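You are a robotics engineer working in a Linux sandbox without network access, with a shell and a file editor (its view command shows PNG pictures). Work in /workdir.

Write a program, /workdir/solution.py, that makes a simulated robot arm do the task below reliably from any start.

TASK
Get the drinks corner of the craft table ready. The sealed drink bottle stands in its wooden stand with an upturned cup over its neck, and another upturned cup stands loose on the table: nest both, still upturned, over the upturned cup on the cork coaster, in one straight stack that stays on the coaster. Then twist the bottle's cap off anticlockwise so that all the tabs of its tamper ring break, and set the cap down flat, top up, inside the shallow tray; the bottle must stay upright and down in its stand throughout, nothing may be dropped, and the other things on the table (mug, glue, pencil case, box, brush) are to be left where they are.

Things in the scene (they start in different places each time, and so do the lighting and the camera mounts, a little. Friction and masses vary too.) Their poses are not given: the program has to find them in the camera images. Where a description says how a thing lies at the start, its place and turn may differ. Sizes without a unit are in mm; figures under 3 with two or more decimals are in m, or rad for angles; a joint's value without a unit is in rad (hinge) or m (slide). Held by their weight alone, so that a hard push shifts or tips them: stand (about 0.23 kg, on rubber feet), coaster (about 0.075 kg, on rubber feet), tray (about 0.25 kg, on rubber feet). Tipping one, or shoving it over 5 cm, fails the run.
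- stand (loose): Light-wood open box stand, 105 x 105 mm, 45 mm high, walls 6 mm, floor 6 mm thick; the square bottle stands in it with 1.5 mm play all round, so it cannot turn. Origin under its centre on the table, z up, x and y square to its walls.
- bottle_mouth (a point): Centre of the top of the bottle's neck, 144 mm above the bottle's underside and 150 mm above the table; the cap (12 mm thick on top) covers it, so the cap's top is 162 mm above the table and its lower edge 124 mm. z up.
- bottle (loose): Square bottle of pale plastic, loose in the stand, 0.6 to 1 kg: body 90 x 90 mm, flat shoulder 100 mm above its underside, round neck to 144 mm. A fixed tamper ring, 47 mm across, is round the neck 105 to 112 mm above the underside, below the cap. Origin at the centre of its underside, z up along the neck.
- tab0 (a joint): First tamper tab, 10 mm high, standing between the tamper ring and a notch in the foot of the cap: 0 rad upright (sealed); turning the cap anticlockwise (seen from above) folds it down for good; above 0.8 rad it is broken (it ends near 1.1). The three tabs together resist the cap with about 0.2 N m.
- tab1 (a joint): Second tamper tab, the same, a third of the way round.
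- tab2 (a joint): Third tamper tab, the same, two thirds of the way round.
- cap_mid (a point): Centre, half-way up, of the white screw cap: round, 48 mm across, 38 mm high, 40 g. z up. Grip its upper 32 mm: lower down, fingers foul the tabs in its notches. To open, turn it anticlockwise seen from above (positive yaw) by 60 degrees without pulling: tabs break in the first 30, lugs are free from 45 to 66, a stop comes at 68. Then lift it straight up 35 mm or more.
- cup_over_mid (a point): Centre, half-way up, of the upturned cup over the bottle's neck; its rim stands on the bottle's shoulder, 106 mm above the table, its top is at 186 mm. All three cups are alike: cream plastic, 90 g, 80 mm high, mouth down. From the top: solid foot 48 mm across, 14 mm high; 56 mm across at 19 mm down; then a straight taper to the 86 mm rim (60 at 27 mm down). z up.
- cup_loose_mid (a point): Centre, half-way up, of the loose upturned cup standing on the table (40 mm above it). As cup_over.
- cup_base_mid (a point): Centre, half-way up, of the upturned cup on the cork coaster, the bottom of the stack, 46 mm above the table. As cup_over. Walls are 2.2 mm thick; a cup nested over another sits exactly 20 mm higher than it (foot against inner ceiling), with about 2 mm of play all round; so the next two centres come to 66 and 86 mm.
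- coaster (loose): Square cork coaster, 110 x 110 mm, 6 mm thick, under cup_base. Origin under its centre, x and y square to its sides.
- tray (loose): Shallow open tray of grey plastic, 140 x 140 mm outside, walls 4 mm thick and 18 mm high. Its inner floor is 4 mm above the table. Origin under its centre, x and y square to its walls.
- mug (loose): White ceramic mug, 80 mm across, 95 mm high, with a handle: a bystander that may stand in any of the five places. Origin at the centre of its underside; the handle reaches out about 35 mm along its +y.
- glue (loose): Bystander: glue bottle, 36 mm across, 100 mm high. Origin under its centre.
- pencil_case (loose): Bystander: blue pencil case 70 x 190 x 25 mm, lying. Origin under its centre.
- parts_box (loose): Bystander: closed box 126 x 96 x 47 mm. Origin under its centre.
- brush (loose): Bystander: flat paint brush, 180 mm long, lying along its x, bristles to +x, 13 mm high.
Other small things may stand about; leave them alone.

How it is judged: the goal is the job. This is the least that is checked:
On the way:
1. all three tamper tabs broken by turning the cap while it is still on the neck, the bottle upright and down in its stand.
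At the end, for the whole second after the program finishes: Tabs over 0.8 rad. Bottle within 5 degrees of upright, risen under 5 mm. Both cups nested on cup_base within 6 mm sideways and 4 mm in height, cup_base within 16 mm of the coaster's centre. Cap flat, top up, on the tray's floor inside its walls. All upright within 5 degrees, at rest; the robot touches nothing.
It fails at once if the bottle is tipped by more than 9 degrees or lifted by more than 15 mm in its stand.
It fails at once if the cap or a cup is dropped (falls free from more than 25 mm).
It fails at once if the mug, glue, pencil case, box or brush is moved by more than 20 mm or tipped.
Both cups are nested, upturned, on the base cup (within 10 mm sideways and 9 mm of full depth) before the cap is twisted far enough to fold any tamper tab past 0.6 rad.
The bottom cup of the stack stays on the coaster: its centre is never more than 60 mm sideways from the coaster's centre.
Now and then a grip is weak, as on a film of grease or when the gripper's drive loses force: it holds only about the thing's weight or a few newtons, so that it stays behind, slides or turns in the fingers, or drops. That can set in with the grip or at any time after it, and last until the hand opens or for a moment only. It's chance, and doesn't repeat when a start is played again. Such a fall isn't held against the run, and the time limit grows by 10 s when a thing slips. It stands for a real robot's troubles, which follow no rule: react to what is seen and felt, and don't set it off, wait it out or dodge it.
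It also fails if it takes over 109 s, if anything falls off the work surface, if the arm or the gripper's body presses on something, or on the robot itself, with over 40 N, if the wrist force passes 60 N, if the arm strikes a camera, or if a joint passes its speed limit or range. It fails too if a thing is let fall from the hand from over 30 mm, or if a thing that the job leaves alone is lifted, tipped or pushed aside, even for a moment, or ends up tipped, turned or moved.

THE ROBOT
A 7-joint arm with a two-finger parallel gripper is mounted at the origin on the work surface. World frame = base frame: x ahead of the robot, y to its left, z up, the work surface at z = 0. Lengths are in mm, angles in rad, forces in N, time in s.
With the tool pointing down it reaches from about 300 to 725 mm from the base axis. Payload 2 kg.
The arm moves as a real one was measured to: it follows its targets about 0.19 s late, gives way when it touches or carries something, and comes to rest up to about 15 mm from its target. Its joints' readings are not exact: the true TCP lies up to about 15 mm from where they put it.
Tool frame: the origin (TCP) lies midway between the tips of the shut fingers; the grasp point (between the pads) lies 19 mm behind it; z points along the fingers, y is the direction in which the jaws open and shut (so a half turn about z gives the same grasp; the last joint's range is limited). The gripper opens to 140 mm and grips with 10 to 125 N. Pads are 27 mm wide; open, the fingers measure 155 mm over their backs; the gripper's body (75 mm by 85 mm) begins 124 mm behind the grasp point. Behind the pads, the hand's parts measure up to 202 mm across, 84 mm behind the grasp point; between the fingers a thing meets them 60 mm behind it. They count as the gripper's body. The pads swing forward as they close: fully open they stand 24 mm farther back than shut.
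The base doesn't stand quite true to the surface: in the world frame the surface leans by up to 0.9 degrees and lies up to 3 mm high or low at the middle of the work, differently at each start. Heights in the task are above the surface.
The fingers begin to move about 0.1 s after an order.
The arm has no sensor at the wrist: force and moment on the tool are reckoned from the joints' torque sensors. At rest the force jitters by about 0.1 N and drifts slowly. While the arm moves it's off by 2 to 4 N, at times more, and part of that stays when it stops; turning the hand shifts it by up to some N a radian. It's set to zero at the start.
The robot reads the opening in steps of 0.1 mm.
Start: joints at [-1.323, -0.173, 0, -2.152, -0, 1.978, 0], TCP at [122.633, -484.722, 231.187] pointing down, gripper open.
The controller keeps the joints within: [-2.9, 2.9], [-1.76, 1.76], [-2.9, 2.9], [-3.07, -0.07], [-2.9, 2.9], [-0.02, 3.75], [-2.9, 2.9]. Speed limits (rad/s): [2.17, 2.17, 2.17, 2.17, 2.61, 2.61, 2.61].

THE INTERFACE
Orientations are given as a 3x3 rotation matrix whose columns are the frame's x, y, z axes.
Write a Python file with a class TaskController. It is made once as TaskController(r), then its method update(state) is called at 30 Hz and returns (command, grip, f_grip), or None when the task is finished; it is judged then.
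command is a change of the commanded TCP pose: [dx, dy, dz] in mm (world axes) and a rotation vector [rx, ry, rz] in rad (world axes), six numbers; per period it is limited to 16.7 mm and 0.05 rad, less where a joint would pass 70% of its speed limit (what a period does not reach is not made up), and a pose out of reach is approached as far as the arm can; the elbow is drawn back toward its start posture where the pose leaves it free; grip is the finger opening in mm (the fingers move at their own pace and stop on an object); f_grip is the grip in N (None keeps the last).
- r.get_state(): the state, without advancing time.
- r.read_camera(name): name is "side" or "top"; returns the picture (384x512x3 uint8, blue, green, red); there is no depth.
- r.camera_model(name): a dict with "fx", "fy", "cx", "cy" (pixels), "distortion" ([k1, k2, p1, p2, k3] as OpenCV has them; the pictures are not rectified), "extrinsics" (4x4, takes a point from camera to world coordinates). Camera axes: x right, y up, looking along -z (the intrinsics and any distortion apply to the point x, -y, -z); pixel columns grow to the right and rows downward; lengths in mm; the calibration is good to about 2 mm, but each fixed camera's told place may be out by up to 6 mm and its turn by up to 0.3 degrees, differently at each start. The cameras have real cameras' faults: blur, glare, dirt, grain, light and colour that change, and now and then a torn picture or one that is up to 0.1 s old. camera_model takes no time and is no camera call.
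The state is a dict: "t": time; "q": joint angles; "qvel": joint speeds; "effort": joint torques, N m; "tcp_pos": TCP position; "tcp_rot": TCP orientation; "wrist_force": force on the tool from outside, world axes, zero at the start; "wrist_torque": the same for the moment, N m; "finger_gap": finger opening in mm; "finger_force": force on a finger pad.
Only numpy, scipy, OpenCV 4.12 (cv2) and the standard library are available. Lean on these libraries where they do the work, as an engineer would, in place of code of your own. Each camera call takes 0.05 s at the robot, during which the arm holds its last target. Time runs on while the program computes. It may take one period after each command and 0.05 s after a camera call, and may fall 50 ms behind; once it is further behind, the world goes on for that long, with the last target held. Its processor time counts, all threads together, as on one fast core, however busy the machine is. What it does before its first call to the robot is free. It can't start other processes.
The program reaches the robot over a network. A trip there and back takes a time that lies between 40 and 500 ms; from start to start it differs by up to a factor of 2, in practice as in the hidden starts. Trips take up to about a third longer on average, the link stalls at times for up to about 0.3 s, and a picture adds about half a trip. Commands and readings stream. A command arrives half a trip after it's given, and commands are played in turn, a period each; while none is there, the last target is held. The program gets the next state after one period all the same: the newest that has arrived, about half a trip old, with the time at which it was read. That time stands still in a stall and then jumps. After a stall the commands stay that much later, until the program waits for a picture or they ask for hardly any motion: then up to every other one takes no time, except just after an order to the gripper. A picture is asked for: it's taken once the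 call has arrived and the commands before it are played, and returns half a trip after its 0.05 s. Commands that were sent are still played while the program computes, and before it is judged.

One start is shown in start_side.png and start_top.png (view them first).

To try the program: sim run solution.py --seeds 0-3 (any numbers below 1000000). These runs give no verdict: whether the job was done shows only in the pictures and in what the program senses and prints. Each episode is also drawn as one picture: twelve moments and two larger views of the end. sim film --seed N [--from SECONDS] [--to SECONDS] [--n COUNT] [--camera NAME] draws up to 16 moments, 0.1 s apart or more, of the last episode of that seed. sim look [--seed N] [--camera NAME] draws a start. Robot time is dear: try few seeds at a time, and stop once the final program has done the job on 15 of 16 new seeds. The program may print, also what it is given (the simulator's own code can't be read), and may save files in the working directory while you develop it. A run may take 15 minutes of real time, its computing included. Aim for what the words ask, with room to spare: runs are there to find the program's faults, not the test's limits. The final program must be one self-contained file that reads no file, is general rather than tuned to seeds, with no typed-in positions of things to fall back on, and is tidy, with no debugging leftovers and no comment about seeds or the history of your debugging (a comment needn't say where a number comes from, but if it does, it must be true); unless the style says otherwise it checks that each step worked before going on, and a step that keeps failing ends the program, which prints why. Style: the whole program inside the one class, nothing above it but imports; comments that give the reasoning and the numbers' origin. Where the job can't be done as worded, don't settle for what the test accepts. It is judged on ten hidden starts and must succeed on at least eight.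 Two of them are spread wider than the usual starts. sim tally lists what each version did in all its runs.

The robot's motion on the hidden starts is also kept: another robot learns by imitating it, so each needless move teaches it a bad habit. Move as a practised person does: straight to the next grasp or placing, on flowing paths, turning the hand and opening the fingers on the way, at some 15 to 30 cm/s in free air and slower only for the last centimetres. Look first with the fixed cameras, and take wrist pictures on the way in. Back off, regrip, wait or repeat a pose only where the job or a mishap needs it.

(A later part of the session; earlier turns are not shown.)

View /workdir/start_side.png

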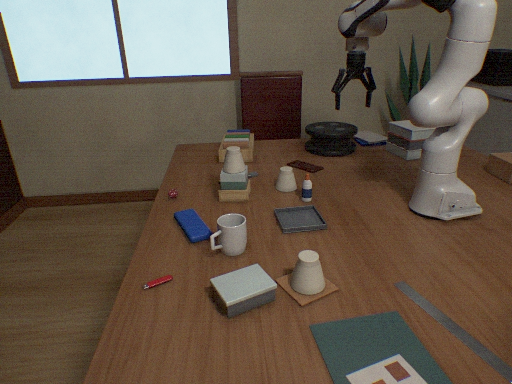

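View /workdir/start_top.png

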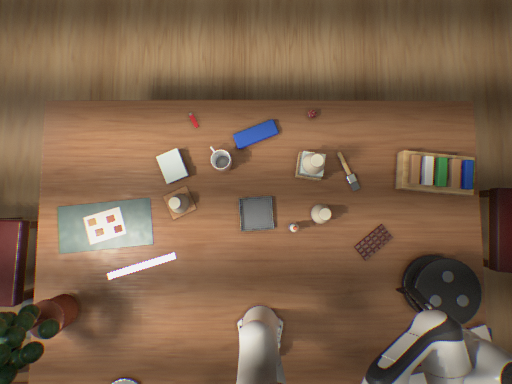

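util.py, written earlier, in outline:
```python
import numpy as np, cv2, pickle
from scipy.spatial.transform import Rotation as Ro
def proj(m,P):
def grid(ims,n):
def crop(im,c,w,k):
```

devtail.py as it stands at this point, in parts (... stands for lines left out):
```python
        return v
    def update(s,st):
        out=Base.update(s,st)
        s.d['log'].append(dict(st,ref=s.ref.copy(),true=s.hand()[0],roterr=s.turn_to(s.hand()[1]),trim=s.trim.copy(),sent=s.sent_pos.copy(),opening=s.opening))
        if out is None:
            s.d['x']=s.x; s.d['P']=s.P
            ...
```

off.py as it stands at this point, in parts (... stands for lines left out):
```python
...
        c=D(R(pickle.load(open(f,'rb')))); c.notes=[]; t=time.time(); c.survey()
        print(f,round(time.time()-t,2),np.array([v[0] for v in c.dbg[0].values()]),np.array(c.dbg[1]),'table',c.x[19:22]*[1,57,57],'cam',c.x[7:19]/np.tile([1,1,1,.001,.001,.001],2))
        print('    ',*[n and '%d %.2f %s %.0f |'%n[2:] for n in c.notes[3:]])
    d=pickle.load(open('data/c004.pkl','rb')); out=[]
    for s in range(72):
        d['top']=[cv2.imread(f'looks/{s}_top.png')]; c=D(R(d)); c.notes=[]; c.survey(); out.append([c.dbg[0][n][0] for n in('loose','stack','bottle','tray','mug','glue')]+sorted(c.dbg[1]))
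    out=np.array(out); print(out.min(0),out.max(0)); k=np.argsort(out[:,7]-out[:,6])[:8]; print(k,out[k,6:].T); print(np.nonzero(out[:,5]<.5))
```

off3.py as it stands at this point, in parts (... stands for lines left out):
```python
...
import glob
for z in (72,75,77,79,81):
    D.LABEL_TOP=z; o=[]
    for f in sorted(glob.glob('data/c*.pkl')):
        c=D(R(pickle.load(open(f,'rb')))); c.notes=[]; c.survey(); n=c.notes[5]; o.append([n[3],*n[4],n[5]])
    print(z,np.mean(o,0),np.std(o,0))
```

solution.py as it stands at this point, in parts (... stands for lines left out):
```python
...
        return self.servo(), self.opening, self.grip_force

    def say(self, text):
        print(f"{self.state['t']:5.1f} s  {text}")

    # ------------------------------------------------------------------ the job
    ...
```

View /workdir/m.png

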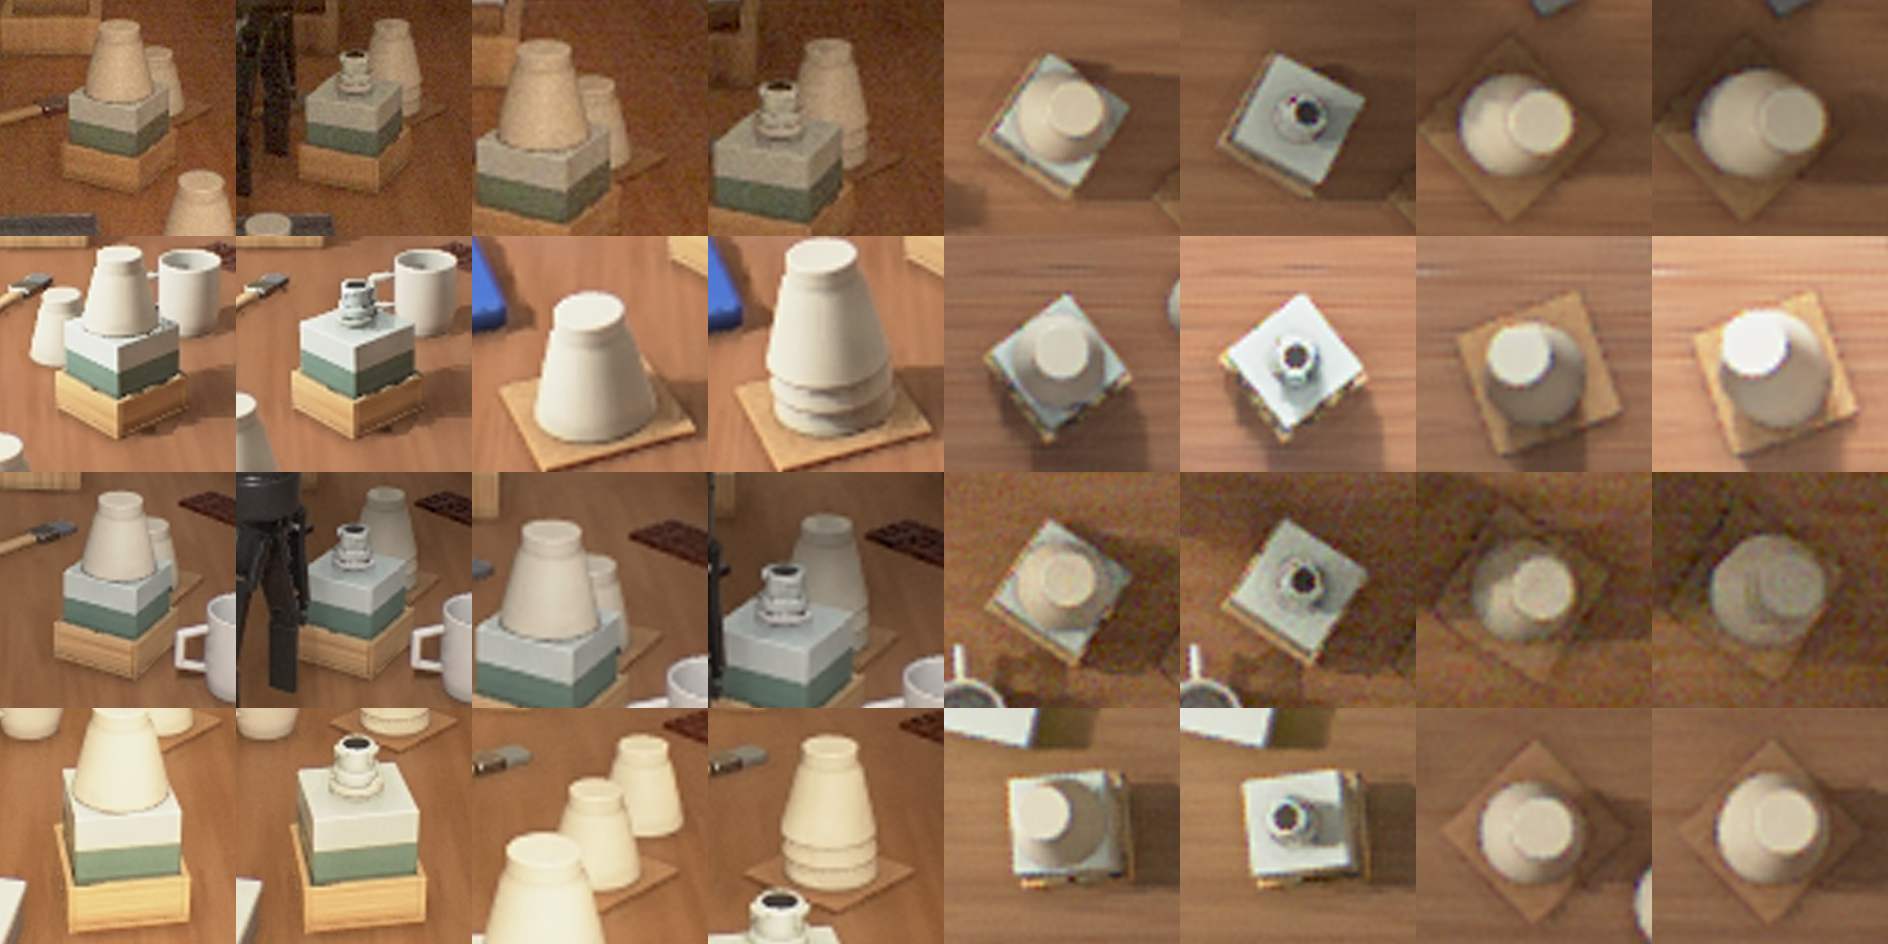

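```bash
cd /workdir; cp solution.py v7.py; cat > solution.py <<'E'
from collections import deque

import cv2
import numpy as np
from scipy.ndimage import uniform_filter1d
from scipy.spatial.transform import Rotation
from scipy.stats import binom


class TaskController:
    """Nests two cups on the coaster's cup, then twists the bottle's cap off and sets it in the tray.

    The things, the table and the hand are all located by matching their outlines in the two fixed
    cameras, and one Kalman filter holds the lot together with the errors of the joint readings and of
    the camera mounts. Hand and things thus share one frame, whatever the cameras' own errors. The last
    millimetres of each placing are found by touch.

    The job is a generator that yields once per control period. It moves a reference pose
    [x, y, z, yaw] (tool pointing down), which servo() turns into commands. Lengths are in mm.
    """

    DT = 1 / 30
    UP = np.array([0.0, 0.0, 1.0])
    TRIES = 5

    # Sizes and heights above the table, from the task's description.
    CUP_HEIGHT, CUP_RADIUS, NEST_STEP, COASTER = 80.0, 43.0, 20.0, 6.0
    CAP_HEIGHT, CAP_RADIUS, CAP_TOP, SHOULDER, TRAY_FLOOR = 38.0, 24.0, 162.0, 106.0, 4.0
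    # Top edge of the bottle's green label, fitted to side pictures.
    LABEL_TOP = 77.0

    # How far below a thing's top the fingertips go: within the cup's 14 mm straight foot, and within the
    # cap's upper 32 mm even if a weak grip slides down by PRESS.
    CUP_DEPTH, CAP_DEPTH = 12.0, 22.0
    CUP_FORCE, CAP_FORCE = 40.0, 60.0
    # Foot and cap are both 48 mm across; squeezed, they read as 45. OPEN leaves 20 mm on either side.
    HELD, OPEN = 45.0, 88.0
    # The stand was felt to slip on the table at under 0.3 N m, little more than the tabs' 0.2. Aiming
    # this far down while turning presses it on with about 4 N (the arm gives about 0.6 N per mm).
    PRESS = 7.0

    SPEED, ACCELERATION, TURN_RATE = 270.0, 650.0, 1.1

    # Modified Denavit-Hartenberg rows (a, d, alpha in degrees) and the distance from the last joint to
    # the TCP; together they reproduce the robot's own tcp_pos and tcp_rot from q.
    LINKS = [(0, 333, 0), (0, 0, -90), (0, 316, 90), (82.5, 0, 90), (-82.5, 384, -90), (0, 0, 90), (88, 0, 90)]
    TOOL_LENGTH = 350.87
    # The part of the joints' reading error that all starts share, and the dark disc on top of the wrist
    # (in the last joint's frame at angle zero). Both were fitted to pictures of the arm.
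    JOINT_OFFSETS = np.array([-3.2, 16.5, 5.3, 1.5, 21.5, -6.1, 0.0]) * 1e-3
    DISC_CENTRE, DISC_RADIUS = np.array([-4.7, -0.4, -73.2]), 33.0

    # A spring-and-friction model of the arm, roughly matched to logged moves, for joints 1, 2, 4, 5, 6
    # and 7 (N m, N m/rad; the tool's spring is in N m/mm^2 and its unbalanced weight in N m/mm).
    # Joints 1 and 5 get no friction lead: with it the hand hunted sideways.
    FRICTION = np.array([0, 0.45, 0.5, 0, 0.55, 0.25])
    JOINT_STIFFNESS = np.array([40, 30, 25, 35, 25, 10.0])
    TOOL_STIFFNESS = np.array([250e-6] * 3 + [12.0] * 3)
    WEIGHT = 1.4e-3
    # Periods until a command shows in the state: the arm's 0.19 s and a trip over the network.
    LAG = 12

    # Layout of the filter's state: joint offsets, camera errors (shift, turn), the table (height at
    # x = 500, two slopes) and the things' places. "loose" and "cap" are a cup or the cap on the table.
    JOINTS, TABLE = slice(0, 7), slice(19, 22)
    CAMERA = {"side": slice(7, 13), "top": slice(13, 19)}
    PLACE = {name: slice(22 + 2 * i, 24 + 2 * i)
             for i, name in enumerate(("loose", "stack", "bottle", "tray", "mug", "glue", "box", "cap"))}

    # Colour mixes whose edges are matched: weights of blue, green and red, the gradient that counts as
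    # half an edge, the blur, and whether levels are logarithmic (blind to shade) or square roots (less
    # grain on the black hand). Each mix is higher inside the thing it is meant for.
    MIXES = {"pale": ((1, 0, -1), 0.05, 0.9, True),  # anything less red than the wooden table
             "bright": ((1 / 3, 1 / 3, 1 / 3), 0.04, 0.7, True),
             "cream": ((0.7, 0.3, -0.6), 0.06, 0.7, True),  # pale and bright at once
             "cork": ((0, 1, -1), 0.012, 1.0, True),  # yellower than the table
             "hand": ((0.5, 0, -1), 0.3, 0.7, False),  # darker or greyer than table, chair and wall
             "dark": ((-1 / 3, -1 / 3, -1 / 3), 0.6, 0.7, False)}

    class GiveUp(Exception):
        """A step kept failing."""

    def __init__(self, r):
        cv2.setNumThreads(1)
        self.r = r
        self.state = r.get_state()
        self.lens = {}
        for camera in self.CAMERA:
            m = r.camera_model(camera)
            K = np.array([[m["fx"], 0, m["cx"]], [0, m["fy"], m["cy"]], [0, 0, 1]])
            maps = cv2.initUndistortRectifyMap(K, np.array(m["distortion"]), None, K, (512, 384), cv2.CV_32FC1)
            pose = np.array(m["extrinsics"])
            self.lens[camera] = {"K": K, "maps": maps, "at": pose[:3, 3], "axes": pose[:3, :3] * [1, -1, -1]}

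        # Standard deviations of cameras and table are a little over half the stated bounds.
        sigmas = np.r_[[0.0025] * 7, ([3.5] * 3 + [0.003] * 3) * 2, 2.0, 0.008, 0.008, [30.0] * 2 * len(self.PLACE)]
        self.x = np.r_[self.JOINT_OFFSETS, np.zeros(len(sigmas) - 7)]
        self.P = np.diag(sigmas ** 2)
        self.present = set()
        self.yaws = {}
        self.cup_on_bottle = True
        self.stacked = 1

        self.sent_pos, self.sent_rot = np.array(self.state["tcp_pos"]), np.array(self.state["tcp_rot"])
        self.ref = np.r_[self.sent_pos, np.arctan2(self.sent_rot[1, 0], self.sent_rot[0, 0])]
        self.home = self.ref.copy()
        self.trim, self.bias, self.lead, self.sliding = np.zeros((4, 6))
        self.history = deque([(self.ref, self.bias)] * self.LAG, self.LAG)
        self.forces = deque([0.0], 8)
        self.fresh = self.touching = self.calibrated = False
        self.opening, self.grip_force = self.state["finger_gap"], self.CUP_FORCE
        self.grasp, self.unloaded = self.ref, 0.0
        self.job = self.do_job()

    def update(self, state):
        self.fresh = state["t"] > self.state["t"]
        self.state = state
        if self.fresh:
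            self.forces.append(state["wrist_force"][2])
        try:
            next(self.job)
        except StopIteration:
            return None
        except self.GiveUp as why:
            self.say(f"stopped: {why}")
            return None
        return self.servo(), self.opening, self.grip_force

    def say(self, text):
        print(f"{self.state['t']:5.1f} s  {text}")

    # ---------------------------------------------------------------------------------------- the job

    def do_job(self):
        self.survey()
        # The loose cup goes first: it forgives the errors that remain before the hand has been seen.
        yield from self.nest_cup("loose")
        yield from self.nest_cup("bottle")
        yield from self.move_cap()
        yield from self.travel(np.r_[self.ref[:2], max(self.ref[2], 90.0), self.ref[3]])
        self.say("finished")

    def nest_cup(self, source):
        for attempt in range(self.TRIES):
            outcome = yield from self.take(source, self.CUP_DEPTH, self.CUP_FORCE, attempt > 0 or not self.calibrated)
            bottom = self.point(source, self.height(source) - self.CUP_HEIGHT)[2]
            self.count_cup(source, -1)
            if outcome == "held":
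                # Off the bottle the rim goes straight up past the cap; onto the stack it comes straight
                # down from 12 mm above the foot below.
                outcome = yield from self.carry(
                    "stack", self.COASTER + self.NEST_STEP * self.stacked, (self.CUP_RADIUS, self.grasp[2] - bottom),
                    rise=self.CAP_TOP - self.SHOULDER + 2 if source == "bottle" else 10.0,
                    drop=self.CUP_HEIGHT - self.NEST_STEP + 12, lowest=-8.0, highest=self.CUP_DEPTH + 2)
            if outcome == "placed":
                self.count_cup("stack", +1)
                self.loosen("stack", 1.5)
                return
            self.say(f"cup {outcome}")
            if outcome == "lost":
                source = yield from self.find_cup()
            self.count_cup(source, +1)
            self.loosen(source, 3.0)
        raise self.GiveUp(f"a cup is still not nested after {self.TRIES} tries")

    def count_cup(self, place, change):
        """Notes that a cup has come to a place (+1) or has left it (-1)."""
        if place == "stack":
            self.stacked += change
        elif place == "bottle":
            self.cup_on_bottle = change > 0
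        elif change > 0:
            self.present.add(place)
        else:
            self.present.discard(place)

    def move_cap(self):
        # The bottle's play in the stand uses up to 2 degrees, so 59 ends mid-way in the 45 to 66 window.
        source, to_turn = "bottle", np.radians(59)
        for attempt in range(self.TRIES):
            outcome = yield from self.take(source, self.CAP_DEPTH, self.CAP_FORCE, attempt > 0)
            bottom = self.point(source, self.height(source) - self.CAP_HEIGHT)[2]
            self.present.discard("cap")
            if outcome == "held" and source == "bottle":
                to_turn -= yield from self.twist(to_turn)
                outcome = yield from self.unlock_cap()
            if outcome == "held":
                # With the 10 mm that unlock_cap has risen, the cap goes 45 mm straight up.
                outcome = yield from self.carry(
                    "tray", self.TRAY_FLOOR, (self.CAP_RADIUS, self.grasp[2] - bottom), rise=35.0, drop=35.0,
                    lowest=self.CAP_DEPTH - self.CAP_HEIGHT - 3, highest=self.CAP_DEPTH + 2, yaw=self.ref[3])
            if outcome == "placed":
                return
            self.say(f"cap {outcome}")
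            if outcome == "lost":
                source = yield from self.find_cap()
            if source == "tray":
                return
            self.present.add(source)
            self.loosen(source, 2.0)
        raise self.GiveUp(f"the cap is still not in the tray after {self.TRIES} tries")

    def twist(self, angle):
        """Turns the gripped cap, pressing it down on the way. Returns the angle that the hand has turned."""
        start, share = self.ref, np.linspace(0, 1, 30)
        if abs(angle) > 0.02:
            press = self.PRESS * np.interp(share, [0, 0.1, 0.6, 1], [0, 1, 1, 0])
            path = start + np.outer(share, [0, 0, 0, angle]) - np.outer(press, [0, 0, 1, 0])
            yield from self.follow(path, self.SPEED, self.weak)
        return self.ref[3] - start[3]

    def unlock_cap(self):
        """Lifts the cap a little to feel whether its lugs are free: "held" if so, else "left behind".

        If the fingers slipped round unnoticed it is short of 45 degrees. Further steps are narrower than
        the 21 degree window, so they cannot pass it; a cap that resists them all is against its stop.
        """
        for further in (18, 18, 18, 18, -14, None):
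            start = self.hand()[0][2]
            for _ in range(60):
                # A locked cap rises under 1 mm. The reference slows at 8 mm, and the pull is given up at
                # 4.5 N, since the lightest bottle weighs 5.9 N.
                if self.weak() or self.unloaded - self.force() > 4.5:
                    break
                if self.hand()[0][2] - start > 3.5:
                    return "held"
                self.ref = self.ref + [0, 0, (25 if self.ref[2] - self.grasp[2] < 8 else 6) * self.DT, 0]
                yield
            if self.weak():
                return (yield from self.put_back())
            yield from self.lower_to_grasp()
            if further is None:
                raise self.GiveUp("the cap does not come free")
            self.say("cap still locked")
            yield from self.twist(np.radians(further))

    # ---------------------------------------------------------------------------- gripping and placing

    def take(self, name, depth, force, look):
        """Grips the top of a thing. Returns "held", "left behind" (a bad grip) or "lost" (nothing there)."""
        top = self.height(name)
        yaw = self.pose_at(name, top - depth)[3]
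        self.opening, self.grip_force = self.OPEN, force
        if look:
            yield from self.travel(np.r_[self.point(name, top + 16), yaw], self.headroom(), 6.0)
            yield from self.pause(0.2)
            self.sight_hand(name)
            yield from self.follow(np.linspace(self.ref, np.r_[self.point(name, top - depth), yaw], 20), 90.0)
        else:
            yield from self.travel(np.r_[self.point(name, top - depth), yaw], self.headroom(), depth + 12)
        self.opening = self.HELD + 27
        yield from self.wait_until(lambda: np.linalg.norm(self.hand()[0] - self.ref[:3]) < 2.5, 1.2)
        self.unloaded = np.mean(self.forces)
        self.touching = True
        while self.opening > self.HELD - 10:  # half the fingers' own pace, so that they do not knock
            self.opening -= 4.0
            yield
        self.opening = 0.0
        yield
        # The arm waits for the fingers anyway, so this picture costs next to no time.
        view = self.picture("top")
        self.measure_hand(view)
        if name != "stack":
            self.measure_thing(view, "stack")
        yield from self.wait_until(lambda: self.empty() or not self.weak(), 0.7)
        self.grasp = np.r_[self.ref[:2], self.hand()[0][2], yaw]
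        self.say(f"grip at '{name}': {self.state['finger_gap']:.1f} mm, {self.state['finger_force']:.0f} N")
        if abs(self.state["finger_gap"] - self.HELD) < 4 and not self.weak():
            return "held"
        outcome = "lost" if self.empty() else "left behind"
        yield from self.release()
        return outcome

    def carry(self, target, floor, load, rise, drop, lowest, highest, yaw=-np.pi / 2):
        """Sets the held thing down at a height on the target. Returns "placed", "left behind" or "lost".

        load is the thing's radius and how far it hangs below the TCP. It counts as seated if it stops
        between lowest and highest of where it should; the range allows for sliding in the fingers.
        """
        away = lambda pos: np.hypot(*(pos - self.grasp[:len(pos)])[:2])
        # A grip that weakens on the way up is best given up on the spot. Later, the goal is as near.
        turn_back = lambda: self.weak() and away(self.ref) < 4
        for _ in range(3):
            goal = self.pose_at(target, floor + load[1], yaw)
            yield from self.set_down(goal, load, rise, drop, turn_back)
            pos = self.hand()[0]
            if self.empty():
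                yield from self.release()
                return "left behind" if away(pos) < 10 and pos[2] - self.grasp[2] < rise + 40 else "lost"
            if turn_back():
                return (yield from self.put_back())
            self.say(f"set down on '{target}', {pos[2] - goal[2]:+.1f} mm from the expected height")
            if lowest < pos[2] - goal[2] < highest:
                yield from self.release()
                return "placed"
            self.touching = False
            yield from self.travel(np.r_[self.ref[:2], max(pos[2] + 20, goal[2] + drop), self.ref[3]])
            yield from self.pause(0.2)
            self.loosen(target, 5.0)
            self.sight_hand(target)
            rise = 0.0
        raise self.GiveUp(f"the thing in the hand does not seat on '{target}'")

    def set_down(self, goal, load, rise, drop, abort):
        """Carries to goal and on down until the load is felt to stand, is blocked or is gone."""
        free = deque([self.force()], 30)
        heights = deque(maxlen=5)

        def pushed(limit):
            return self.force() - np.median(free) > limit

        def stop():
            off = self.hand()[0] - goal[:3]
            over = np.hypot(*off[:2]) < 30
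            self.touching = over and off[2] < 8
            if not over or off[2] > drop - 10:  # the force's zero moves with the pose, so take it late
                free.append(self.force())
            return self.empty() or abort() or (over and pushed(6.0))

        # Aiming 6 mm low gives the 3 N or so that stand out from the force's noise.
        if (yield from self.travel(goal - [0, 0, 6, 0], rise, drop + 6, load, stop)):
            for _ in range(50):
                if self.fresh:
                    heights.append(self.hand()[0][2])
                if stop() or (len(heights) == heights.maxlen and np.ptp(heights) < 0.7 and pushed(2.0)):
                    break
                self.ref = self.ref - [0, 0, 10 * self.DT, 0]
                yield

    def lower_to_grasp(self):
        yield from self.follow(np.linspace(self.ref, np.r_[self.grasp[:3], self.ref[3]], 20), 80.0, self.empty)
        yield from self.wait_until(lambda: self.empty() or self.hand()[0][2] < self.grasp[2] + 2, 0.6)

    def put_back(self):
        yield from self.lower_to_grasp()
        yield from self.release()
        return "left behind"

    def release(self):
        """Opens the fingers while easing off any downward push, so that the hand does not dip."""
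        self.touching = True
        ease = np.clip(self.hand()[0][2] - self.ref[2], 0, 20) / 8
        for opening in np.linspace(self.HELD + 6, self.OPEN, 8):
            self.opening = opening
            self.ref = self.ref + [0, 0, ease, 0]
            yield
        if not (yield from self.wait_until(lambda: self.state["finger_gap"] > self.HELD + 4, 2.0)):
            raise self.GiveUp("the fingers do not open")
        self.touching = False

    def empty(self):
        return self.state["finger_gap"] < self.HELD - 8

    def weak(self):
        return self.state["finger_force"] < 0.7 * self.grip_force

    def force(self):
        """Upward force on the tool, over the last three readings."""
        return np.mean(list(self.forces)[-3:])

    # ----------------------------------------------------------------------------- finding fallen things

    def search(self, name, cues):
        """Clears the top camera's view and looks for a thing standing near where the hand lost it."""
        near = self.hand()[0][:2]
        yield from self.travel(self.home, self.headroom())
        top, side = self.picture("top", 2), self.picture("side")
        self.loosen("stack", 5.0)
        for view in (top, side):
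            self.measure_thing(view, "stack")
        # Each fit searches 6 pixels, some 25 mm, to either side.
        fits = [self.best_fit(top, self.project("top", np.r_[near + offset, 20]), 20, [cues])
                for offset in self.shifts(5, 45.0)]
        others = [self.point(other, 0)[:2] for other in self.present - {"tray"}]
        for score, xy, _ in sorted(fits, key=lambda fit: -fit[0]):
            if score > 0.48 and np.linalg.norm(others - xy, axis=1).min() > 55:
                self.put(name, xy)
                self.measure_thing(top, name, cues)
                return True, side
        return False, side

    def find_cup(self):
        """Returns where the lost cup is. The next grip then proves it, the stack's height included."""
        found, side = yield from self.search("loose", self.cup_cues(0, mix="cream"))
        if found:
            return "loose"
        if not self.cup_on_bottle:
            body = self.placed("bottle", self.shape("bottle")[:1])
            line = self.outline("side", self.placed("bottle", self.cup(self.SHOULDER)), body)
            if self.support(self.edges(side, "cream"), *line, self.shifts(2)).mean(1).max() > 0.4:
                return "bottle"
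        self.say("no cup stands on the table: it has fallen onto the stack or over")
        return "stack"

    def find_cap(self):
        lid = [self.rings((self.CAP_RADIUS, self.CAP_HEIGHT))]
        found, _ = yield from self.search("cap", [(self.shape("cap"), "cream", 0.5), (lid, "bright", 0.5)])
        if not found:
            self.say("no cap stands on the table: it is back on the neck or has fallen over")
            return "bottle"
        # The tray is 132 mm across inside, so the cap's centre has 42 mm to either side.
        inside = (self.point("cap", 0) - self.point("tray", 0)) @ self.spin(self.UP * self.yaws["tray"])
        return "tray" if np.abs(inside[:2]).max() < 42 else "cap"

    # --------------------------------------------------------------------------------------------- paths

    def pose_at(self, name, height, yaw=-np.pi / 2):
        """A pose over a thing, turned no further from yaw than it takes to miss the neighbours by 15 mm.

        By default the jaws close along x, across the side camera's view, where it measures best.
        """
        yaws = yaw + np.radians(sorted(range(-90, 91, 10), key=abs))
        poses = np.c_[np.tile(self.point(name, height), (len(yaws), 1)), yaws]
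        return poses[np.argmax(np.minimum(self.clearance(poses, skip=name), 15.0))]

    def clearance(self, poses, load=None, skip=None):
        """Least distance of the open fingers, their links and the load from the things, taken as posts."""
        # The radii take in the tray's and box's corners and the mug's handle.
        radii = {"loose": 43, "stack": 43, "bottle": 40, "tray": 99, "mug": 75, "glue": 20, "box": 79, "cap": 24}
        posts = [(self.point(name, self.height(name)), radii[name]) for name in self.present - {skip}]
        if skip != "bottle":
            posts.append((self.point("bottle", self.SHOULDER), 70))
        # Each part is a level capsule along the jaws: half length, radius, depth below the TCP.
        parts = [(self.OPEN / 2, 16, 0), (self.OPEN / 2 + 22, 20, -58)] + ([(0, *load)] if load else [])
        sin, cos = np.sin(poses[..., 3]), np.cos(poses[..., 3])
        room = np.inf
        for top, radius in posts:
            dx, dy = top[0] - poses[..., 0], top[1] - poses[..., 1]
            along, across = np.abs(dx * sin - dy * cos), dx * cos + dy * sin
            for half, width, depth in parts:
                beside = np.hypot(np.maximum(along - half, 0), across) - radius - width
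                room = np.minimum(room, np.maximum(beside, poses[..., 2] - depth - top[2]))
        return room

    def headroom(self):
        """How far the hand must rise to be clear of whatever is between its fingers."""
        tops = [self.point(name, self.height(name)) for name in self.present]
        return max([top[2] + 10 - self.ref[2] for top in tops if np.hypot(*(top - self.ref[:3])[:2]) < 40] + [0.0])

    def arc(self, a, b, load):
        """The shortest of a family of Bezier arches from a to b that clears the things on the table."""
        up, across = np.r_[self.UP, 0], np.r_[np.cross(self.UP, (b - a)[:3]), 0] / np.hypot(*(b - a)[:2])
        controls = np.array([[a, a + p * up, a + (b - a) * lean + p * up + bow * across,
                              b - (b - a) * lean + q * up + bow * across, b + q * up, b]
                             for p in (15, 40, 70, 105, 145, 190, 240) for q in (30, 55, 85, 120, 160, 210)
                             for bow, lean in ((0, 0.3), (0, 0), (-80, 0.1), (80, 0.1), (-160, 0), (160, 0))])
        blend = lambda count: binom.pmf(np.arange(6), 5, np.linspace(0, 1, count)[:, None])
        arcs = blend(30) @ controls
        room = self.clearance(arcs, load)
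        # The lagging arm cuts bends, so it gets 30 mm of room except right at the ends.
        from_ends = np.minimum(*(np.linalg.norm(arcs[..., :2] - end[:2], axis=2) for end in (a, b)))
        wanted = np.minimum(30.0, min(room[0, 0], room[0, -1], 10.0) + 0.4 * from_ends)
        radius = np.linalg.norm(arcs[..., :2], axis=2)
        out_of_reach = np.maximum(radius - max(690, *radius[0, [0, -1]]), min(330, *radius[0, [0, -1]]) - radius)
        steps = np.linalg.norm(np.diff(arcs[..., :3], axis=1), axis=2)
        cost = steps.sum(1) + 50 * np.maximum(np.maximum(wanted - room, out_of_reach), 0).max(1)
        if load:  # rather past the mug and the glue than over them
            for name in self.present & {"mug", "glue"}:
                over = np.linalg.norm(arcs[:, 1:, :2] - self.x[self.PLACE[name]], axis=2) < load[0] + 40
                cost += 0.5 * (steps * over).sum(1)
        return blend(80) @ controls[np.argmin(cost)]

    def travel(self, goal, rise=0.0, drop=0.0, load=None, abort=None):
        """One flowing move: straight up by rise, along an arch, and straight down by drop to goal."""
        a, b = self.ref + [0, 0, rise, 0], goal + [0, 0, drop, 0]
        if np.hypot(*(b - a)[:2]) < 15:
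            path = np.linspace(self.ref, goal, 40)
        else:
            path = np.vstack([np.linspace(self.ref, a, 15)[:-1], self.arc(a, b, load), np.linspace(b, goal, 30)[1:]])
        from_start, to_goal = (np.linalg.norm(path[:, :3] - end[:3], axis=1) for end in (self.ref, goal))
        # A load touches down 6 mm before the path ends, and does so at a crawl.
        arriving = 22 + 2.8 * np.maximum(to_goal - 8, 0) if load else 40 + 3 * to_goal
        return (yield from self.follow(path, np.minimum(self.SPEED, np.minimum(70 + 3 * from_start, arriving)), abort))

    def follow(self, path, speed, abort=None):
        """Runs the reference along a path, from rest to rest. Returns False if abort() cut it short."""
        step = np.diff(path, axis=0)
        length = np.linalg.norm(step * [1, 1, 1, self.SPEED / self.TURN_RATE], axis=1) + 1e-6
        bend = np.linalg.norm(np.diff(step[:, :3] / length[:, None], axis=0), axis=1) * 2 / (length[1:] + length[:-1])
        v = np.minimum(speed, np.r_[0, np.sqrt(1.5 * self.ACCELERATION / (bend + 1e-6)), 0])
        s = np.r_[0, np.cumsum(length)]
        v = np.sqrt((v ** 2 + 2 * self.ACCELERATION * np.abs(s[:, None] - s)).min(1))  # reachable from every limit
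        t = np.r_[0, np.cumsum(2 * length / (v[1:] + v[:-1]))]
        ticks = np.arange(-self.DT, t[-1] + 3 * self.DT, self.DT)
        poses = np.column_stack([np.interp(ticks, t, coordinate) for coordinate in path.T])
        for pose in uniform_filter1d(poses, 5, axis=0, mode="nearest"):
            if abort and abort():
                return False
            self.ref = pose
            yield
        return True

    def wait_until(self, condition, seconds):
        for _ in range(round(seconds / self.DT)):
            if condition():
                return True
            yield
        return False

    def pause(self, seconds):
        yield from self.wait_until(lambda: False, seconds)

    # ------------------------------------------------------------------------------------------- the arm

    @staticmethod
    def spin(vector):
        return cv2.Rodrigues(np.array(vector, float))[0]

    @staticmethod
    def turn_between(start, end):
        return Rotation.from_matrix(end @ start.T).as_rotvec()

    def ref_rot(self):
        return self.spin(self.UP * self.ref[3]) * [1, -1, -1]

    def frames(self, q):
        T, frames = np.eye(4), []
        for (a, d, alpha), angle in zip(self.LINKS, q):
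            ca, sa, c, s = np.cos(np.radians(alpha)), np.sin(np.radians(alpha)), np.cos(angle), np.sin(angle)
            T = T @ [[c, -s, 0, a], [s * ca, c * ca, -sa, -d * sa], [s * sa, c * sa, ca, d * ca], [0, 0, 0, 1]]
            frames.append(T)
        return frames

    def tool(self, q):
        T = self.frames(q)[-1]
        return T[:3, 3] + self.TOOL_LENGTH * T[:3, 2], T[:3, :3]

    def hand(self):
        """Where the TCP is believed really to be."""
        return self.tool(self.state["q"] + self.x[self.JOINTS])

    def errors(self, target):
        """How far the robot misreads its pose, and how far the hand is from a target position."""
        pos, rot = self.hand()
        return (np.r_[self.state["tcp_pos"] - pos, self.turn_between(rot, self.state["tcp_rot"])],
                np.r_[target[:3] - pos, self.turn_between(rot, self.ref_rot())])

    def friction_lead(self, change):
        """How far ahead to aim so that the arm's springs beat its friction and weight.

        Each joint's friction is taken to reverse over 8 mrad of commanded travel. Joint 3 is left out,
        as it only swings the elbow.
        """
        frames = self.frames(self.state["q"])
        J = np.array([np.r_[np.cross(T[:3, 2], self.state["tcp_pos"] - T[:3, 3]), T[:3, 2]]
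                      for T in frames[:2] + frames[3:]]).T
        self.sliding = np.clip(self.sliding + np.linalg.solve(J, change) / 0.008, -1, 1)
        stiffness = J.T @ np.diag(self.TOOL_STIFFNESS) @ J + np.diag(self.JOINT_STIFFNESS)
        return J @ np.linalg.solve(stiffness, self.FRICTION * self.sliding + J[2] * self.WEIGHT)

    def servo(self):
        """The command that brings the true hand to the reference: reference + misreading + trim + lead.

        The trim integrates the remaining error, but only along axes where the reference has stood for
        LAG periods, less what has been sent and has not shown yet, and never against a contact.
        """
        (old_ref, old_bias), (last_ref, last_bias) = self.history[0], self.history[-1]
        misread, error = self.errors(old_ref)
        wanted = misread + self.trim
        if self.fresh and not self.touching:
            moved = np.abs(self.ref - old_ref)
            if np.hypot(*moved[:2]) < 6:
                gain = np.array([0.08, 0.08, 0.08 * (moved[2] < 2), 0.04, 0.04, 0.04 * (moved[3] < 0.02)])
                limit = np.array([5, 5, 5, 0.02, 0.02, 0.02])
                error -= wanted - old_bias
                error -= np.clip(error, -limit / 10, limit / 10)  # a dead band, or stiction makes it hunt
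                self.trim = np.clip(self.trim + gain * np.clip(error, -limit, limit), -3 * limit, 3 * limit)
            else:
                self.trim = 0.97 * self.trim  # it belonged to the place just left
        self.bias = self.bias + 0.3 * (wanted - self.bias)
        self.history.append((self.ref, self.bias))
        step = self.ref - last_ref
        self.lead += 0.4 * (self.friction_lead(np.r_[step[:3], 0, 0, step[3]] + self.bias - last_bias) - self.lead)
        offset = self.bias + self.lead
        move = self.ref[:3] + offset[:3] - self.sent_pos
        turn = self.turn_between(self.sent_rot, self.spin(offset[3:]) @ self.ref_rot())
        # Stay under the robot's limits per period, since what it clips is not made up.
        move *= min(1.0, 15.0 / (np.linalg.norm(move) + 1e-9))
        turn *= min(1.0, 0.045 / (np.linalg.norm(turn) + 1e-9))
        self.sent_pos, self.sent_rot = self.sent_pos + move, self.spin(turn) @ self.sent_rot
        return np.r_[move, turn]

    # ------------------------------------------------- shapes: lists of convex parts, each a set of points

    @staticmethod
    def rings(*profile):
        a = np.linspace(0, 2 * np.pi, 24, endpoint=False)
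        return np.vstack([np.c_[r * np.cos(a), r * np.sin(a), np.full(len(a), z)] for r, z in profile])

    def block(self, length, width, z0, z1, yaw):
        corners = [(x * length / 2, y * width / 2, z) for x in (-1, 1) for y in (-1, 1) for z in (z0, z1)]
        return corners @ self.spin(self.UP * yaw).T

    def cup(self, z):
        return [self.rings((43, z), (28, z + 61), (24, z + 66)), self.rings((24, z + 66), (24, z + 80))]

    def height(self, name):
        return {"loose": self.CUP_HEIGHT, "stack": self.COASTER + self.CUP_HEIGHT + self.NEST_STEP * (self.stacked - 1),
                "bottle": self.SHOULDER + self.CUP_HEIGHT if self.cup_on_bottle else self.CAP_TOP,
                "tray": 18.0, "mug": 95.0, "glue": 100.0, "box": 47.0, "cap": self.CAP_HEIGHT}[name]

    def shape(self, name):
        """The pale part of a thing: the bottle is that above its label, the glue that below its nozzle."""
        if name == "loose":
            return self.cup(0)
        if name == "stack":
            return [part for k in range(self.stacked) for part in self.cup(self.COASTER + self.NEST_STEP * k)]
        if name == "bottle":
            neck = self.cup(self.SHOULDER) if self.cup_on_bottle else [self.rings((24, 111), (24, self.CAP_TOP))]
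            return [self.block(90, 90, self.LABEL_TOP, self.SHOULDER, self.yaws[name])] + neck
        if name in ("tray", "box"):
            return [self.block(*{"tray": (140, 140), "box": (126, 96)}[name], 0, self.height(name), self.yaws[name])]
        radius, height = {"mug": (40, 95), "glue": (18, 70), "cap": (self.CAP_RADIUS, self.CAP_HEIGHT)}[name]
        return [self.rings((radius, 0), (radius, height))]

    def gripper_shape(self, gap):
        """The black parts of the gripper in the tool frame, fitted to side pictures of it.

        Each finger is a parallelogram of 100 mm links, which gives the stated 24 mm swing of the pads.
        """
        s = (gap / 2 - 5) / 100
        c = np.sqrt(1 - s * s)
        link, tip = 100 * np.array([s, c]), 100 * (c - 1)
        inner, outer = np.array([13.2, -170.6]), np.array([29.6, -177.1])
        knee = outer + np.array([[c, s], [-s, c]]) @ [21.7, 22.5]
        round_end = self.rings((5.25, 0))[::3, :2]
        bars = [(np.vstack([a + round_end, b + round_end]), half) for a, b, half in
                ((inner, inner + link, 12.5), (knee, outer + link, 12), (inner + link, outer + link, 12))]
        plates = [(np.array([(gap / 2 + y, tip - z) for y in ys for z in zs]), half) for ys, zs, half in
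                  (((0, 7), (0, 66), 11), ((5, 12.5), (34, 70), 8))]
        solid = lambda yz, half: np.vstack([np.c_[np.full(len(yz), x), yz] for x in (-half, half)])
        fingers = [solid(yz * [side, 1], half) for yz, half in bars + plates for side in (1, -1)]
        palm = solid([(side * y, z) for side in (1, -1) for y, z in ((34, -190), (40.5, -176), (19.5, -145.5))], 14)
        return fingers + [palm, self.rings((36.5, -241), (36.5, -188))]

    def arm_shape(self):
        """Generous hulls of the arm in the world, to tell what it hides."""
        frames = self.frames(self.state["q"] + self.x[self.JOINTS])
        shoulder, elbow, wrist, last = (frames[i][:3, 3] for i in (1, 3, 4, 6))
        pos, rot = self.hand()
        ball = self.rings((0.7, -0.7), (1, 0), (0.7, 0.7))[::2]
        limbs = [(shoulder, elbow, 90), (elbow, wrist, 120), (wrist, last, 90),
                 (last - 60 * rot[:, 2], last + 90 * rot[:, 2], 65)]
        return ([np.vstack([a + radius * ball, b + radius * ball]) for a, b, radius in limbs]
                + [part @ rot.T + pos for part in self.gripper_shape(self.state["finger_gap"])])

    # ------------------------------------ geometry; x is the filter's state, by default the present belief

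    def on_table(self, xy, points, x=None):
        """World positions of points given relative to a spot on the slightly leaning table."""
        height, slope_x, slope_y = (self.x if x is None else x)[self.TABLE]
        origin = np.r_[xy, height + slope_x * (xy[0] - 500) + slope_y * xy[1]]
        return origin + points @ self.spin([slope_y, -slope_x, 0]).T

    def point(self, name, height, x=None):
        return self.on_table((self.x if x is None else x)[self.PLACE[name]], self.UP * height, x)

    def placed(self, name, parts):
        return [self.on_table(self.x[self.PLACE[name]], part) for part in parts]

    def camera_pose(self, camera, x=None):
        error, lens = (self.x if x is None else x)[self.CAMERA[camera]], self.lens[camera]
        return lens["at"] + error[:3], self.spin(error[3:]) @ lens["axes"]

    def project(self, camera, points, x=None):
        at, axes = self.camera_pose(camera, x)
        seen = (points - at) @ axes @ self.lens[camera]["K"].T
        return seen[..., :2] / np.maximum(seen[..., 2:], 50.0)

    def under(self, pixel, height):
        """The x and y at which a pixel of the top camera meets a height."""
        at, axes = self.camera_pose("top")
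        ray = axes @ np.linalg.solve(self.lens["top"]["K"], np.r_[pixel, 1.0])
        return (at + ray * (height - at[2]) / ray[2])[:2]

    def loosen(self, name, sigma):
        """Allows for a thing having been shifted."""
        self.P[self.PLACE[name], self.PLACE[name]] += sigma ** 2 * np.eye(2)

    def put(self, name, xy):
        """Gives a thing a rough new place, to be refined by measuring it."""
        self.x[self.PLACE[name]] = xy
        self.loosen(name, 10.0)

    def things_in_front(self, xy):
        """The parts of all things that are nearer to the side camera than a spot on the table."""
        at = self.lens["side"]["at"][:2]
        front = [name for name in self.present
                 if np.linalg.norm(self.x[self.PLACE[name]] - at) < np.linalg.norm(xy - at) - 30]
        parts = [part for name in front for part in self.placed(name, self.shape(name))]
        if "bottle" in front:
            parts += self.placed("bottle", [self.block(105, 105, 0, self.LABEL_TOP, self.yaws["bottle"])])
        return parts

    # ------------------------------------------------------------------------------------ matching outlines

    def picture(self, camera, count=1):
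        """The rectified mean of some pictures, with the state that came with the last."""
        frames = [self.r.read_camera(camera) for _ in range(count)]
        self.state = self.r.get_state()
        image = cv2.remap(np.mean(frames, axis=0, dtype=np.float32), *self.lens[camera]["maps"], cv2.INTER_LINEAR,
                          borderMode=cv2.BORDER_REPLICATE)
        return {"camera": camera, "image": image, "state": self.state}

    def edges(self, view, mix):
        """Gradient of a colour mix, its length squashed to under 1 so that no single edge dominates."""
        if mix not in view:
            weights, half_edge, blur, logarithmic = self.MIXES[mix]
            levels = cv2.log(view["image"] + 12) if logarithmic else cv2.sqrt(view["image"])
            field = cv2.GaussianBlur(cv2.transform(levels, np.array([weights], np.float32)), (0, 0), blur)
            gx, gy = (cv2.Sobel(field, cv2.CV_32F, *order, scale=1 / 8) for order in ((1, 0), (0, 1)))
            size = cv2.magnitude(gx, gy) + half_edge
            view[mix] = cv2.merge([gx / size, gy / size])
        return view[mix]

    def outline(self, camera, parts, covers=()):
        """Points, a pixel apart, and inward normals of a shape's silhouette, except behind the covers."""
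        hulls = []
        for part in [*parts, *covers]:
            corners = cv2.convexHull(self.project(camera, part).astype(np.float32))[:, 0].astype(float)
            sides = np.roll(corners, -1, axis=0) - corners
            lengths = np.linalg.norm(sides, axis=1) + 1e-9
            hulls.append((corners, sides, lengths, sides[:, ::-1] * [-1, 1] / lengths[:, None]))
        samples = []
        for i, (corners, sides, lengths, normals) in enumerate(hulls[:len(parts)]):
            run = np.r_[0, np.cumsum(lengths)]
            at = np.arange(0.5, run[-1])
            k = np.searchsorted(run, at) - 1
            points = corners[k] + sides[k] * ((at - run[k]) / lengths[k])[:, None]
            samples.append(np.c_[points, normals[k], np.full(len(k), i)])
        points, inward, owner = np.hsplit(np.vstack(samples), [2, 4])
        seen = np.ones(len(points), bool)
        for i, (corners, _, _, normals) in enumerate(hulls):
            outside = ((corners * normals).sum(1) - (points - 0.7 * inward) @ normals.T).max(1)
            seen &= (owner[:, 0] == i) | (outside > (0.0 if i < len(parts) else 1.0))
        return points[seen], inward[seen]

    @staticmethod
    def shifts(reach, step=1.0):
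        return np.mgrid[-reach:reach + 1, -reach:reach + 1].reshape(2, -1).T * step

    @staticmethod
    def support(edges, points, inward, shifts):
        """For each shift of an outline, how well each of its points lies on an edge, from -1 to 1."""
        seen = cv2.remap(edges, (shifts[:, None] + points).astype(np.float32), None, cv2.INTER_LINEAR)
        return seen[..., 0] * inward[:, 0] + seen[..., 1] * inward[:, 1]

    def measure(self, view, cues, covers, anchor, smear=(0, 0)):
        """Finds an outline near where it is expected and updates the belief. Returns whether it did.

        cues are (parts, mix) pairs, anchor(x) is the point that they move with, and smear is a doubt
        in pixels along the direction of motion.
        """
        camera = view["camera"]
        lines = [(self.edges(view, mix), *self.outline(camera, parts, covers)) for parts, mix in cues]
        inward = np.vstack([line[2] for line in lines])
        if len(inward) < 25:
            return False
        expected = self.project(camera, anchor(self.x))
        nudges = 0.01 * np.sqrt(np.diag(self.P))
        H = np.column_stack([(self.project(camera, anchor(x), x) - expected) / nudge
                             for x, nudge in zip(self.x + np.diag(nudges), nudges)])
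        spread = H @ self.P @ H.T
        window = int(np.clip(3 * np.sqrt(spread.diagonal().max()) + 2, 3, 10))
        shift = np.zeros(2)
        for reach, step in ((window, 1.0), (3, 1 / 4), (3, 1 / 16)):
            tried = shift + self.shifts(reach, step)
            support = np.hstack([self.support(*line, tried) for line in lines if len(line[1])])
            best = support.mean(1).argmax()
            shift, support = tried[best], support[best]
        # A quarter of a pixel for uneven light, and more in a direction that few clear edges face.
        firmness = (inward.T * np.maximum(support, 0) ** 2) @ inward + 0.01 * np.eye(2)
        S = spread + 0.25 ** 2 * np.eye(2) + 0.6 * np.linalg.inv(firmness) + np.outer(smear, smear)
        surprise = shift @ np.linalg.solve(S, shift)
        if support.mean() < 0.25 or surprise > 25:  # mostly unseen, or five sigma out as in a torn picture
            return False
        gain = self.P @ H.T @ np.linalg.inv(S)
        self.x = self.x + gain @ shift
        self.P = self.P - gain @ S @ gain.T
        return True

    def measure_thing(self, view, name, cues=None):
        covers = self.arm_shape()
        if view["camera"] == "side":
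            cues = [(self.shape(name), "cream")]
            covers += self.things_in_front(self.x[self.PLACE[name]])
        elif cues is None:
            cues = self.bottle_cues(self.yaws[name]) if name == "bottle" else [(self.shape(name), "pale")]
            if name in ("loose", "stack"):
                cues.append(([self.rings((24, self.height(name)))], "bright"))
        return self.measure(view, [(self.placed(name, parts), mix) for parts, mix, *_ in cues], covers,
                            lambda x: self.point(name, 0.7 * self.height(name), x))

    def measure_hand(self, view):
        """The side camera sees the gripper; from above it is hidden, but the wrist's disc shows."""
        state, camera = view["state"], view["camera"]
        earlier = state["q"] - 0.1 * np.array(state["qvel"])  # a picture is about 0.1 s older than its state

        def carried(points, x, q=earlier):
            q = q + x[self.JOINTS]
            if camera == "top":
                T = self.frames(np.r_[q[:6], 0.0])[-1]
                return (points + self.DISC_CENTRE) @ T[:3, :3].T + T[:3, 3]
            pos, rot = self.tool(q)
            return points @ rot.T + pos

        if camera == "top":
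            parts, mix, middle, covers = [self.rings((self.DISC_RADIUS, 0))], "dark", np.zeros(3), []
        else:
            parts, mix, middle = self.gripper_shape(state["finger_gap"]), "hand", -100 * self.UP
            flange = self.rings((46, -300), (46, -236))  # shiny, so the gripper's upper edge is of no use
            covers = [carried(flange, self.x)] + self.things_in_front(state["tcp_pos"][:2])
        now, then = (self.project(camera, carried(middle, self.x, q)) for q in (state["q"], earlier))
        return self.measure(view, [([carried(part, self.x) for part in parts], mix)], covers,
                            lambda x: carried(middle, x), 0.5 * (now - then))

    def sight_hand(self, name):
        """With the hand waiting over a thing, measures both, and trims the pose at which it has come to rest."""
        for _ in range(3):
            views = [self.picture("top"), self.picture("side")]
            seen = [self.measure_hand(view) for view in views]
            self.measure_thing(views[1], name)
            if all(seen):
                self.calibrated = True
                break
        else:
            self.say("the hand is hard to see; the grip will have to prove its place")
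        misread, error = self.errors(self.ref)
        self.trim = self.trim + np.array([0.7] * 3 + [0.3] * 3) * (error + self.bias - misread - self.trim)
        self.history.extend([(self.ref, self.bias)] * self.LAG)

    # ------------------------------------------------------------------------------------- the first look

    def survey(self):
        """Finds everything before the arm moves, taking more pictures if grain or glare leave doubt."""
        for count in (2, 3, 5):
            top = self.picture("top", count)
            doubt = self.identify(top)
            if not doubt:
                break
        else:
            raise self.GiveUp(doubt)
        side = self.picture("side")
        for view in (top, side):
            for name in ("loose", "stack", "bottle"):
                self.measure_thing(view, name)
        self.measure_thing(top, "tray")
        self.measure_hand(side)

    def identify(self, view):
        """Gives each thing the pale blob that its outline fits best. Returns what is in doubt, if anything."""
        yaws = np.radians(np.arange(0, 180, 9))
        big, small = self.blobs(view, 7, 24, 0.02), self.blobs(view, 3, 8, 0.04)
        # Where to look, the height of the blob's middle, and the cues for each yaw. The mug is as wide
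        # as a cup but dark inside; the glue has an orange nozzle.
        models = {
            "loose": (big, 25, [self.cup_cues(0)]),
            "bottle": (big, 100, [self.bottle_cues(yaw) for yaw in yaws[:10]]),
            "tray": (big, 10, [[([self.block(140, 140, 0, 18, yaw)], "pale", 1)] for yaw in yaws[:10]]),
            "box": (big, 30, [[([self.block(126, 96, 0, 47, yaw)], "pale", 1)] for yaw in yaws]),
            "mug": (big, 60, [[(self.shape("mug"), "pale", 2 / 3), ([self.rings((35, 95))], "bright", -1 / 3)]]),
            "glue": (small, 40, [[(self.shape("glue"), "pale", 2 / 3), ([self.rings((7, 90))], "pale", -1 / 3)]])}
        fits = []
        for kind, (pixels, height, variants) in models.items():
            for pixel in pixels + (small if kind in ("loose", "mug") else []):
                fit = self.best_fit(view, pixel, height, variants)
                fits += [(*fit, name) for name in (("loose", "stack") if kind == "loose" else (kind,))]
        scores = {}
        for score, xy, variant, name in sorted(fits, key=lambda fit: -fit[0]):
            if name not in scores and all(np.linalg.norm(xy - self.x[self.PLACE[other]]) > 60 for other in scores):
                scores[name], self.yaws[name] = score, yaws[variant]
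                self.put(name, xy)
        self.present = set(scores)
        missing = [name for name in ("loose", "stack", "bottle", "tray") if scores.get(name, 0) < 0.42]
        if missing:  # true matches score about 0.5 to 0.75
            return f"cannot find {missing} in the top picture"

        fine = self.yaws["bottle"] + np.radians(np.arange(-6, 7, 2))
        pixel = self.project("top", self.point("bottle", 100))
        self.yaws["bottle"] = fine[self.best_fit(view, pixel, 100, [self.bottle_cues(yaw) for yaw in fine])[2]]
        loose, stack = (self.x[self.PLACE[name]].copy() for name in ("loose", "stack"))
        margin = self.coaster_evidence(view, stack) - self.coaster_evidence(view, loose)
        if margin < 0:
            self.put("loose", stack)
            self.put("stack", loose)
        return "cannot tell which cup stands on the coaster" if abs(margin) < 0.12 else None

    def blobs(self, view, fine, coarse, least):
        """Pixels within the arm's reach where a difference of Gaussians finds something pale."""
        levels = np.log(view["image"] + 12)
        pale = levels[..., 0] - levels[..., 2]
        pale = np.minimum(pale, np.median(pale[96:288, 128:384]) + 0.5)  # or the blue case drowns its neighbours
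        response = cv2.GaussianBlur(pale, (0, 0), fine) - cv2.GaussianBlur(pale, (0, 0), coarse)
        peaks = np.argwhere((response == cv2.dilate(response, np.ones((11, 11)))) & (response > least))[:, ::-1]
        spots = [self.under(pixel, 40) for pixel in peaks]
        return [pixel for pixel, xy in zip(peaks, spots) if xy[0] > 100 and 230 < np.hypot(*xy) < 830]

    def best_fit(self, view, pixel, height, variants):
        """Score, place and index of the variant (a list of weighted cues) that fits best near a pixel."""
        xy, shifts = self.under(pixel, height), self.shifts(6)
        scores = np.zeros((len(variants), len(shifts)))
        for row, cues in zip(scores, variants):
            for parts, mix, weight in cues:
                line = self.outline("top", [self.on_table(xy, part) for part in parts])
                row += weight * self.support(self.edges(view, mix), *line, shifts).mean(1)
        variant, shift = np.unravel_index(scores.argmax(), scores.shape)
        return scores.max(), self.under(pixel + shifts[shift], height), variant

    def cup_cues(self, z, below=(), mix="pale"):
        """From above, a cup shows its pale silhouette and its bright foot."""
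        return [([*below, *self.cup(z)], mix, 2 / 3), ([self.rings((24, z + self.CUP_HEIGHT))], "bright", 1 / 3)]

    def bottle_cues(self, yaw):
        return self.cup_cues(self.SHOULDER, [self.block(90, 90, 45, self.SHOULDER, yaw)])

    def coaster_evidence(self, view, xy):
        """How well a coaster fits round a cup. Each side may be lighter or darker than the table."""
        cup, shifts, best = [self.on_table(xy, part) for part in self.cup(self.COASTER)], self.shifts(2, 0.8), 0.0
        for yaw in np.radians(np.arange(0, 90, 5)):
            points, inward = self.outline("top", [self.on_table(xy, self.block(110, 110, 3, self.COASTER, yaw))], cup)
            cork, bright = (self.support(self.edges(view, mix), points, inward, shifts) for mix in ("cork", "bright"))
            side = np.round((np.arctan2(inward[:, 1], inward[:, 0]) + yaw) / (np.pi / 2)) % 4
            contrast = sum(np.abs(bright[:, side == k].sum(1)) for k in range(4)) / len(points)
            best = max(best, (cork.mean(1) + contrast).max())
        return best
E
cat > mk.py <<'E'
import sys
def inst():
    s=open('solution.py').read()
    s=s.replace("        if support.mean() < 0.25 or","        self.note=(camera,cues[0][1],len(inward),round(float(support.mean()),2),shift,round(float(surprise),1)); self.lastH=(H,S-spread,expected+shift,anchor)\n        if support.mean() < 0.25 or")
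    s=s.replace("        self.present = set(scores)\n","        self.present = set(scores); self.scores=scores; self.fits=fits\n").replace("        if margin < 0:","        self.margin=margin\n        if margin < 0:")
    return s
open('inst.py','w').write(inst())
t=open('devtail.py').read().replace("s.turn_to(s.hand()[1])","s.errors(s.ref)[1][3:]")
open('dev.py','w').write(inst()+t+(open(sys.argv[1]).read() if len(sys.argv)>1 else ''))
E
python3 mk.py
cat > off4.py <<'E'
from util import *
import time,glob,os
from inst import TaskController as T
from multiprocessing import Pool
class R:
    def __init__(s,d): s.d=d; s.k={'top':0,'side':0}
    def get_state(s): return s.d['state']
    def camera_model(s,n): return s.d[n+'_m']
    def read_camera(s,n): s.k[n]+=1; return s.d[n][(s.k[n]-1)%len(s.d[n])]
d=pickle.load(open('data/c004.pkl','rb'))
def one(s):
    d['top']=[cv2.imread(f'looks/{s}_top.png')]; c=T(R(d)); t=time.time(); why=c.identify(c.picture('top')); t=time.time()-t
    N=('loose','stack','bottle','tray','mug','glue','box'); xy={n:c.x[c.PLACE[n]] for n in N}
    riv=[max(f[0] for f in c.fits if f[3]==n and all(np.linalg.norm(f[1]-xy[m])>60 for m in (N[:2] if n in N[:2] else [n]))) for n in N]
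    return [c.scores[n] for n in N]+riv+[abs(c.margin),t], np.array([xy[n] for n in N])
if __name__=='__main__':
    n=len(glob.glob('looks/*_top.png')); o=Pool(4).map(one,range(n)); A=np.array([a[0] for a in o]); np.save('xy.npy',[a[1] for a in o])
    print('min',A[:,:7].min(0),'gap',(A[:,:7]-A[:,7:14]).min(0),(A[:,:7]-A[:,7:14]).argmin(0),'cork',np.sort(A[:,14])[:5],'t',A[:,15].mean())
E
OMP_NUM_THREADS=1 python3 off4.py
cat > tear.py <<'E'
from util import *
import glob
for f in sorted(glob.glob('data/c*.pkl')):
    d=pickle.load(open(f,'rb'))
    for n in('top','side'):
        g=[np.log(i.mean(2).astype(np.float32)+10) for i in d[n]]
        for k in g[1:]:
            s=np.array([cv2.phaseCorrelate(g[0][r:r+48],k[r:r+48])[0] for r in range(48,336,48)])
            if np.abs(s).max()>.4: print(f,n,s.T)
E
python3 tear.py
```

```text
min [0.53 0.49 0.54 0.62 0.38 0.45 0.43] gap [ 0.11  0.06  0.02  0.15  0.01  0.1  -0.08] [32 13 22  0 41 11  7] cork [0.28 0.29 0.31 0.31 0.34] t 0.2909015715122223
data/c006.pkl top [[ 0.92  0.    0.01 -0.02  0.04 -0.12]
 [-0.06  0.04 -0.02 -0.01 -0.05  0.03]]
data/c012.pkl top [[ 1.5   0.07  0.09  0.03  0.08  0.03]
 [ 0.03 -0.03 -0.02  0.01 -0.1  -0.09]]
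```

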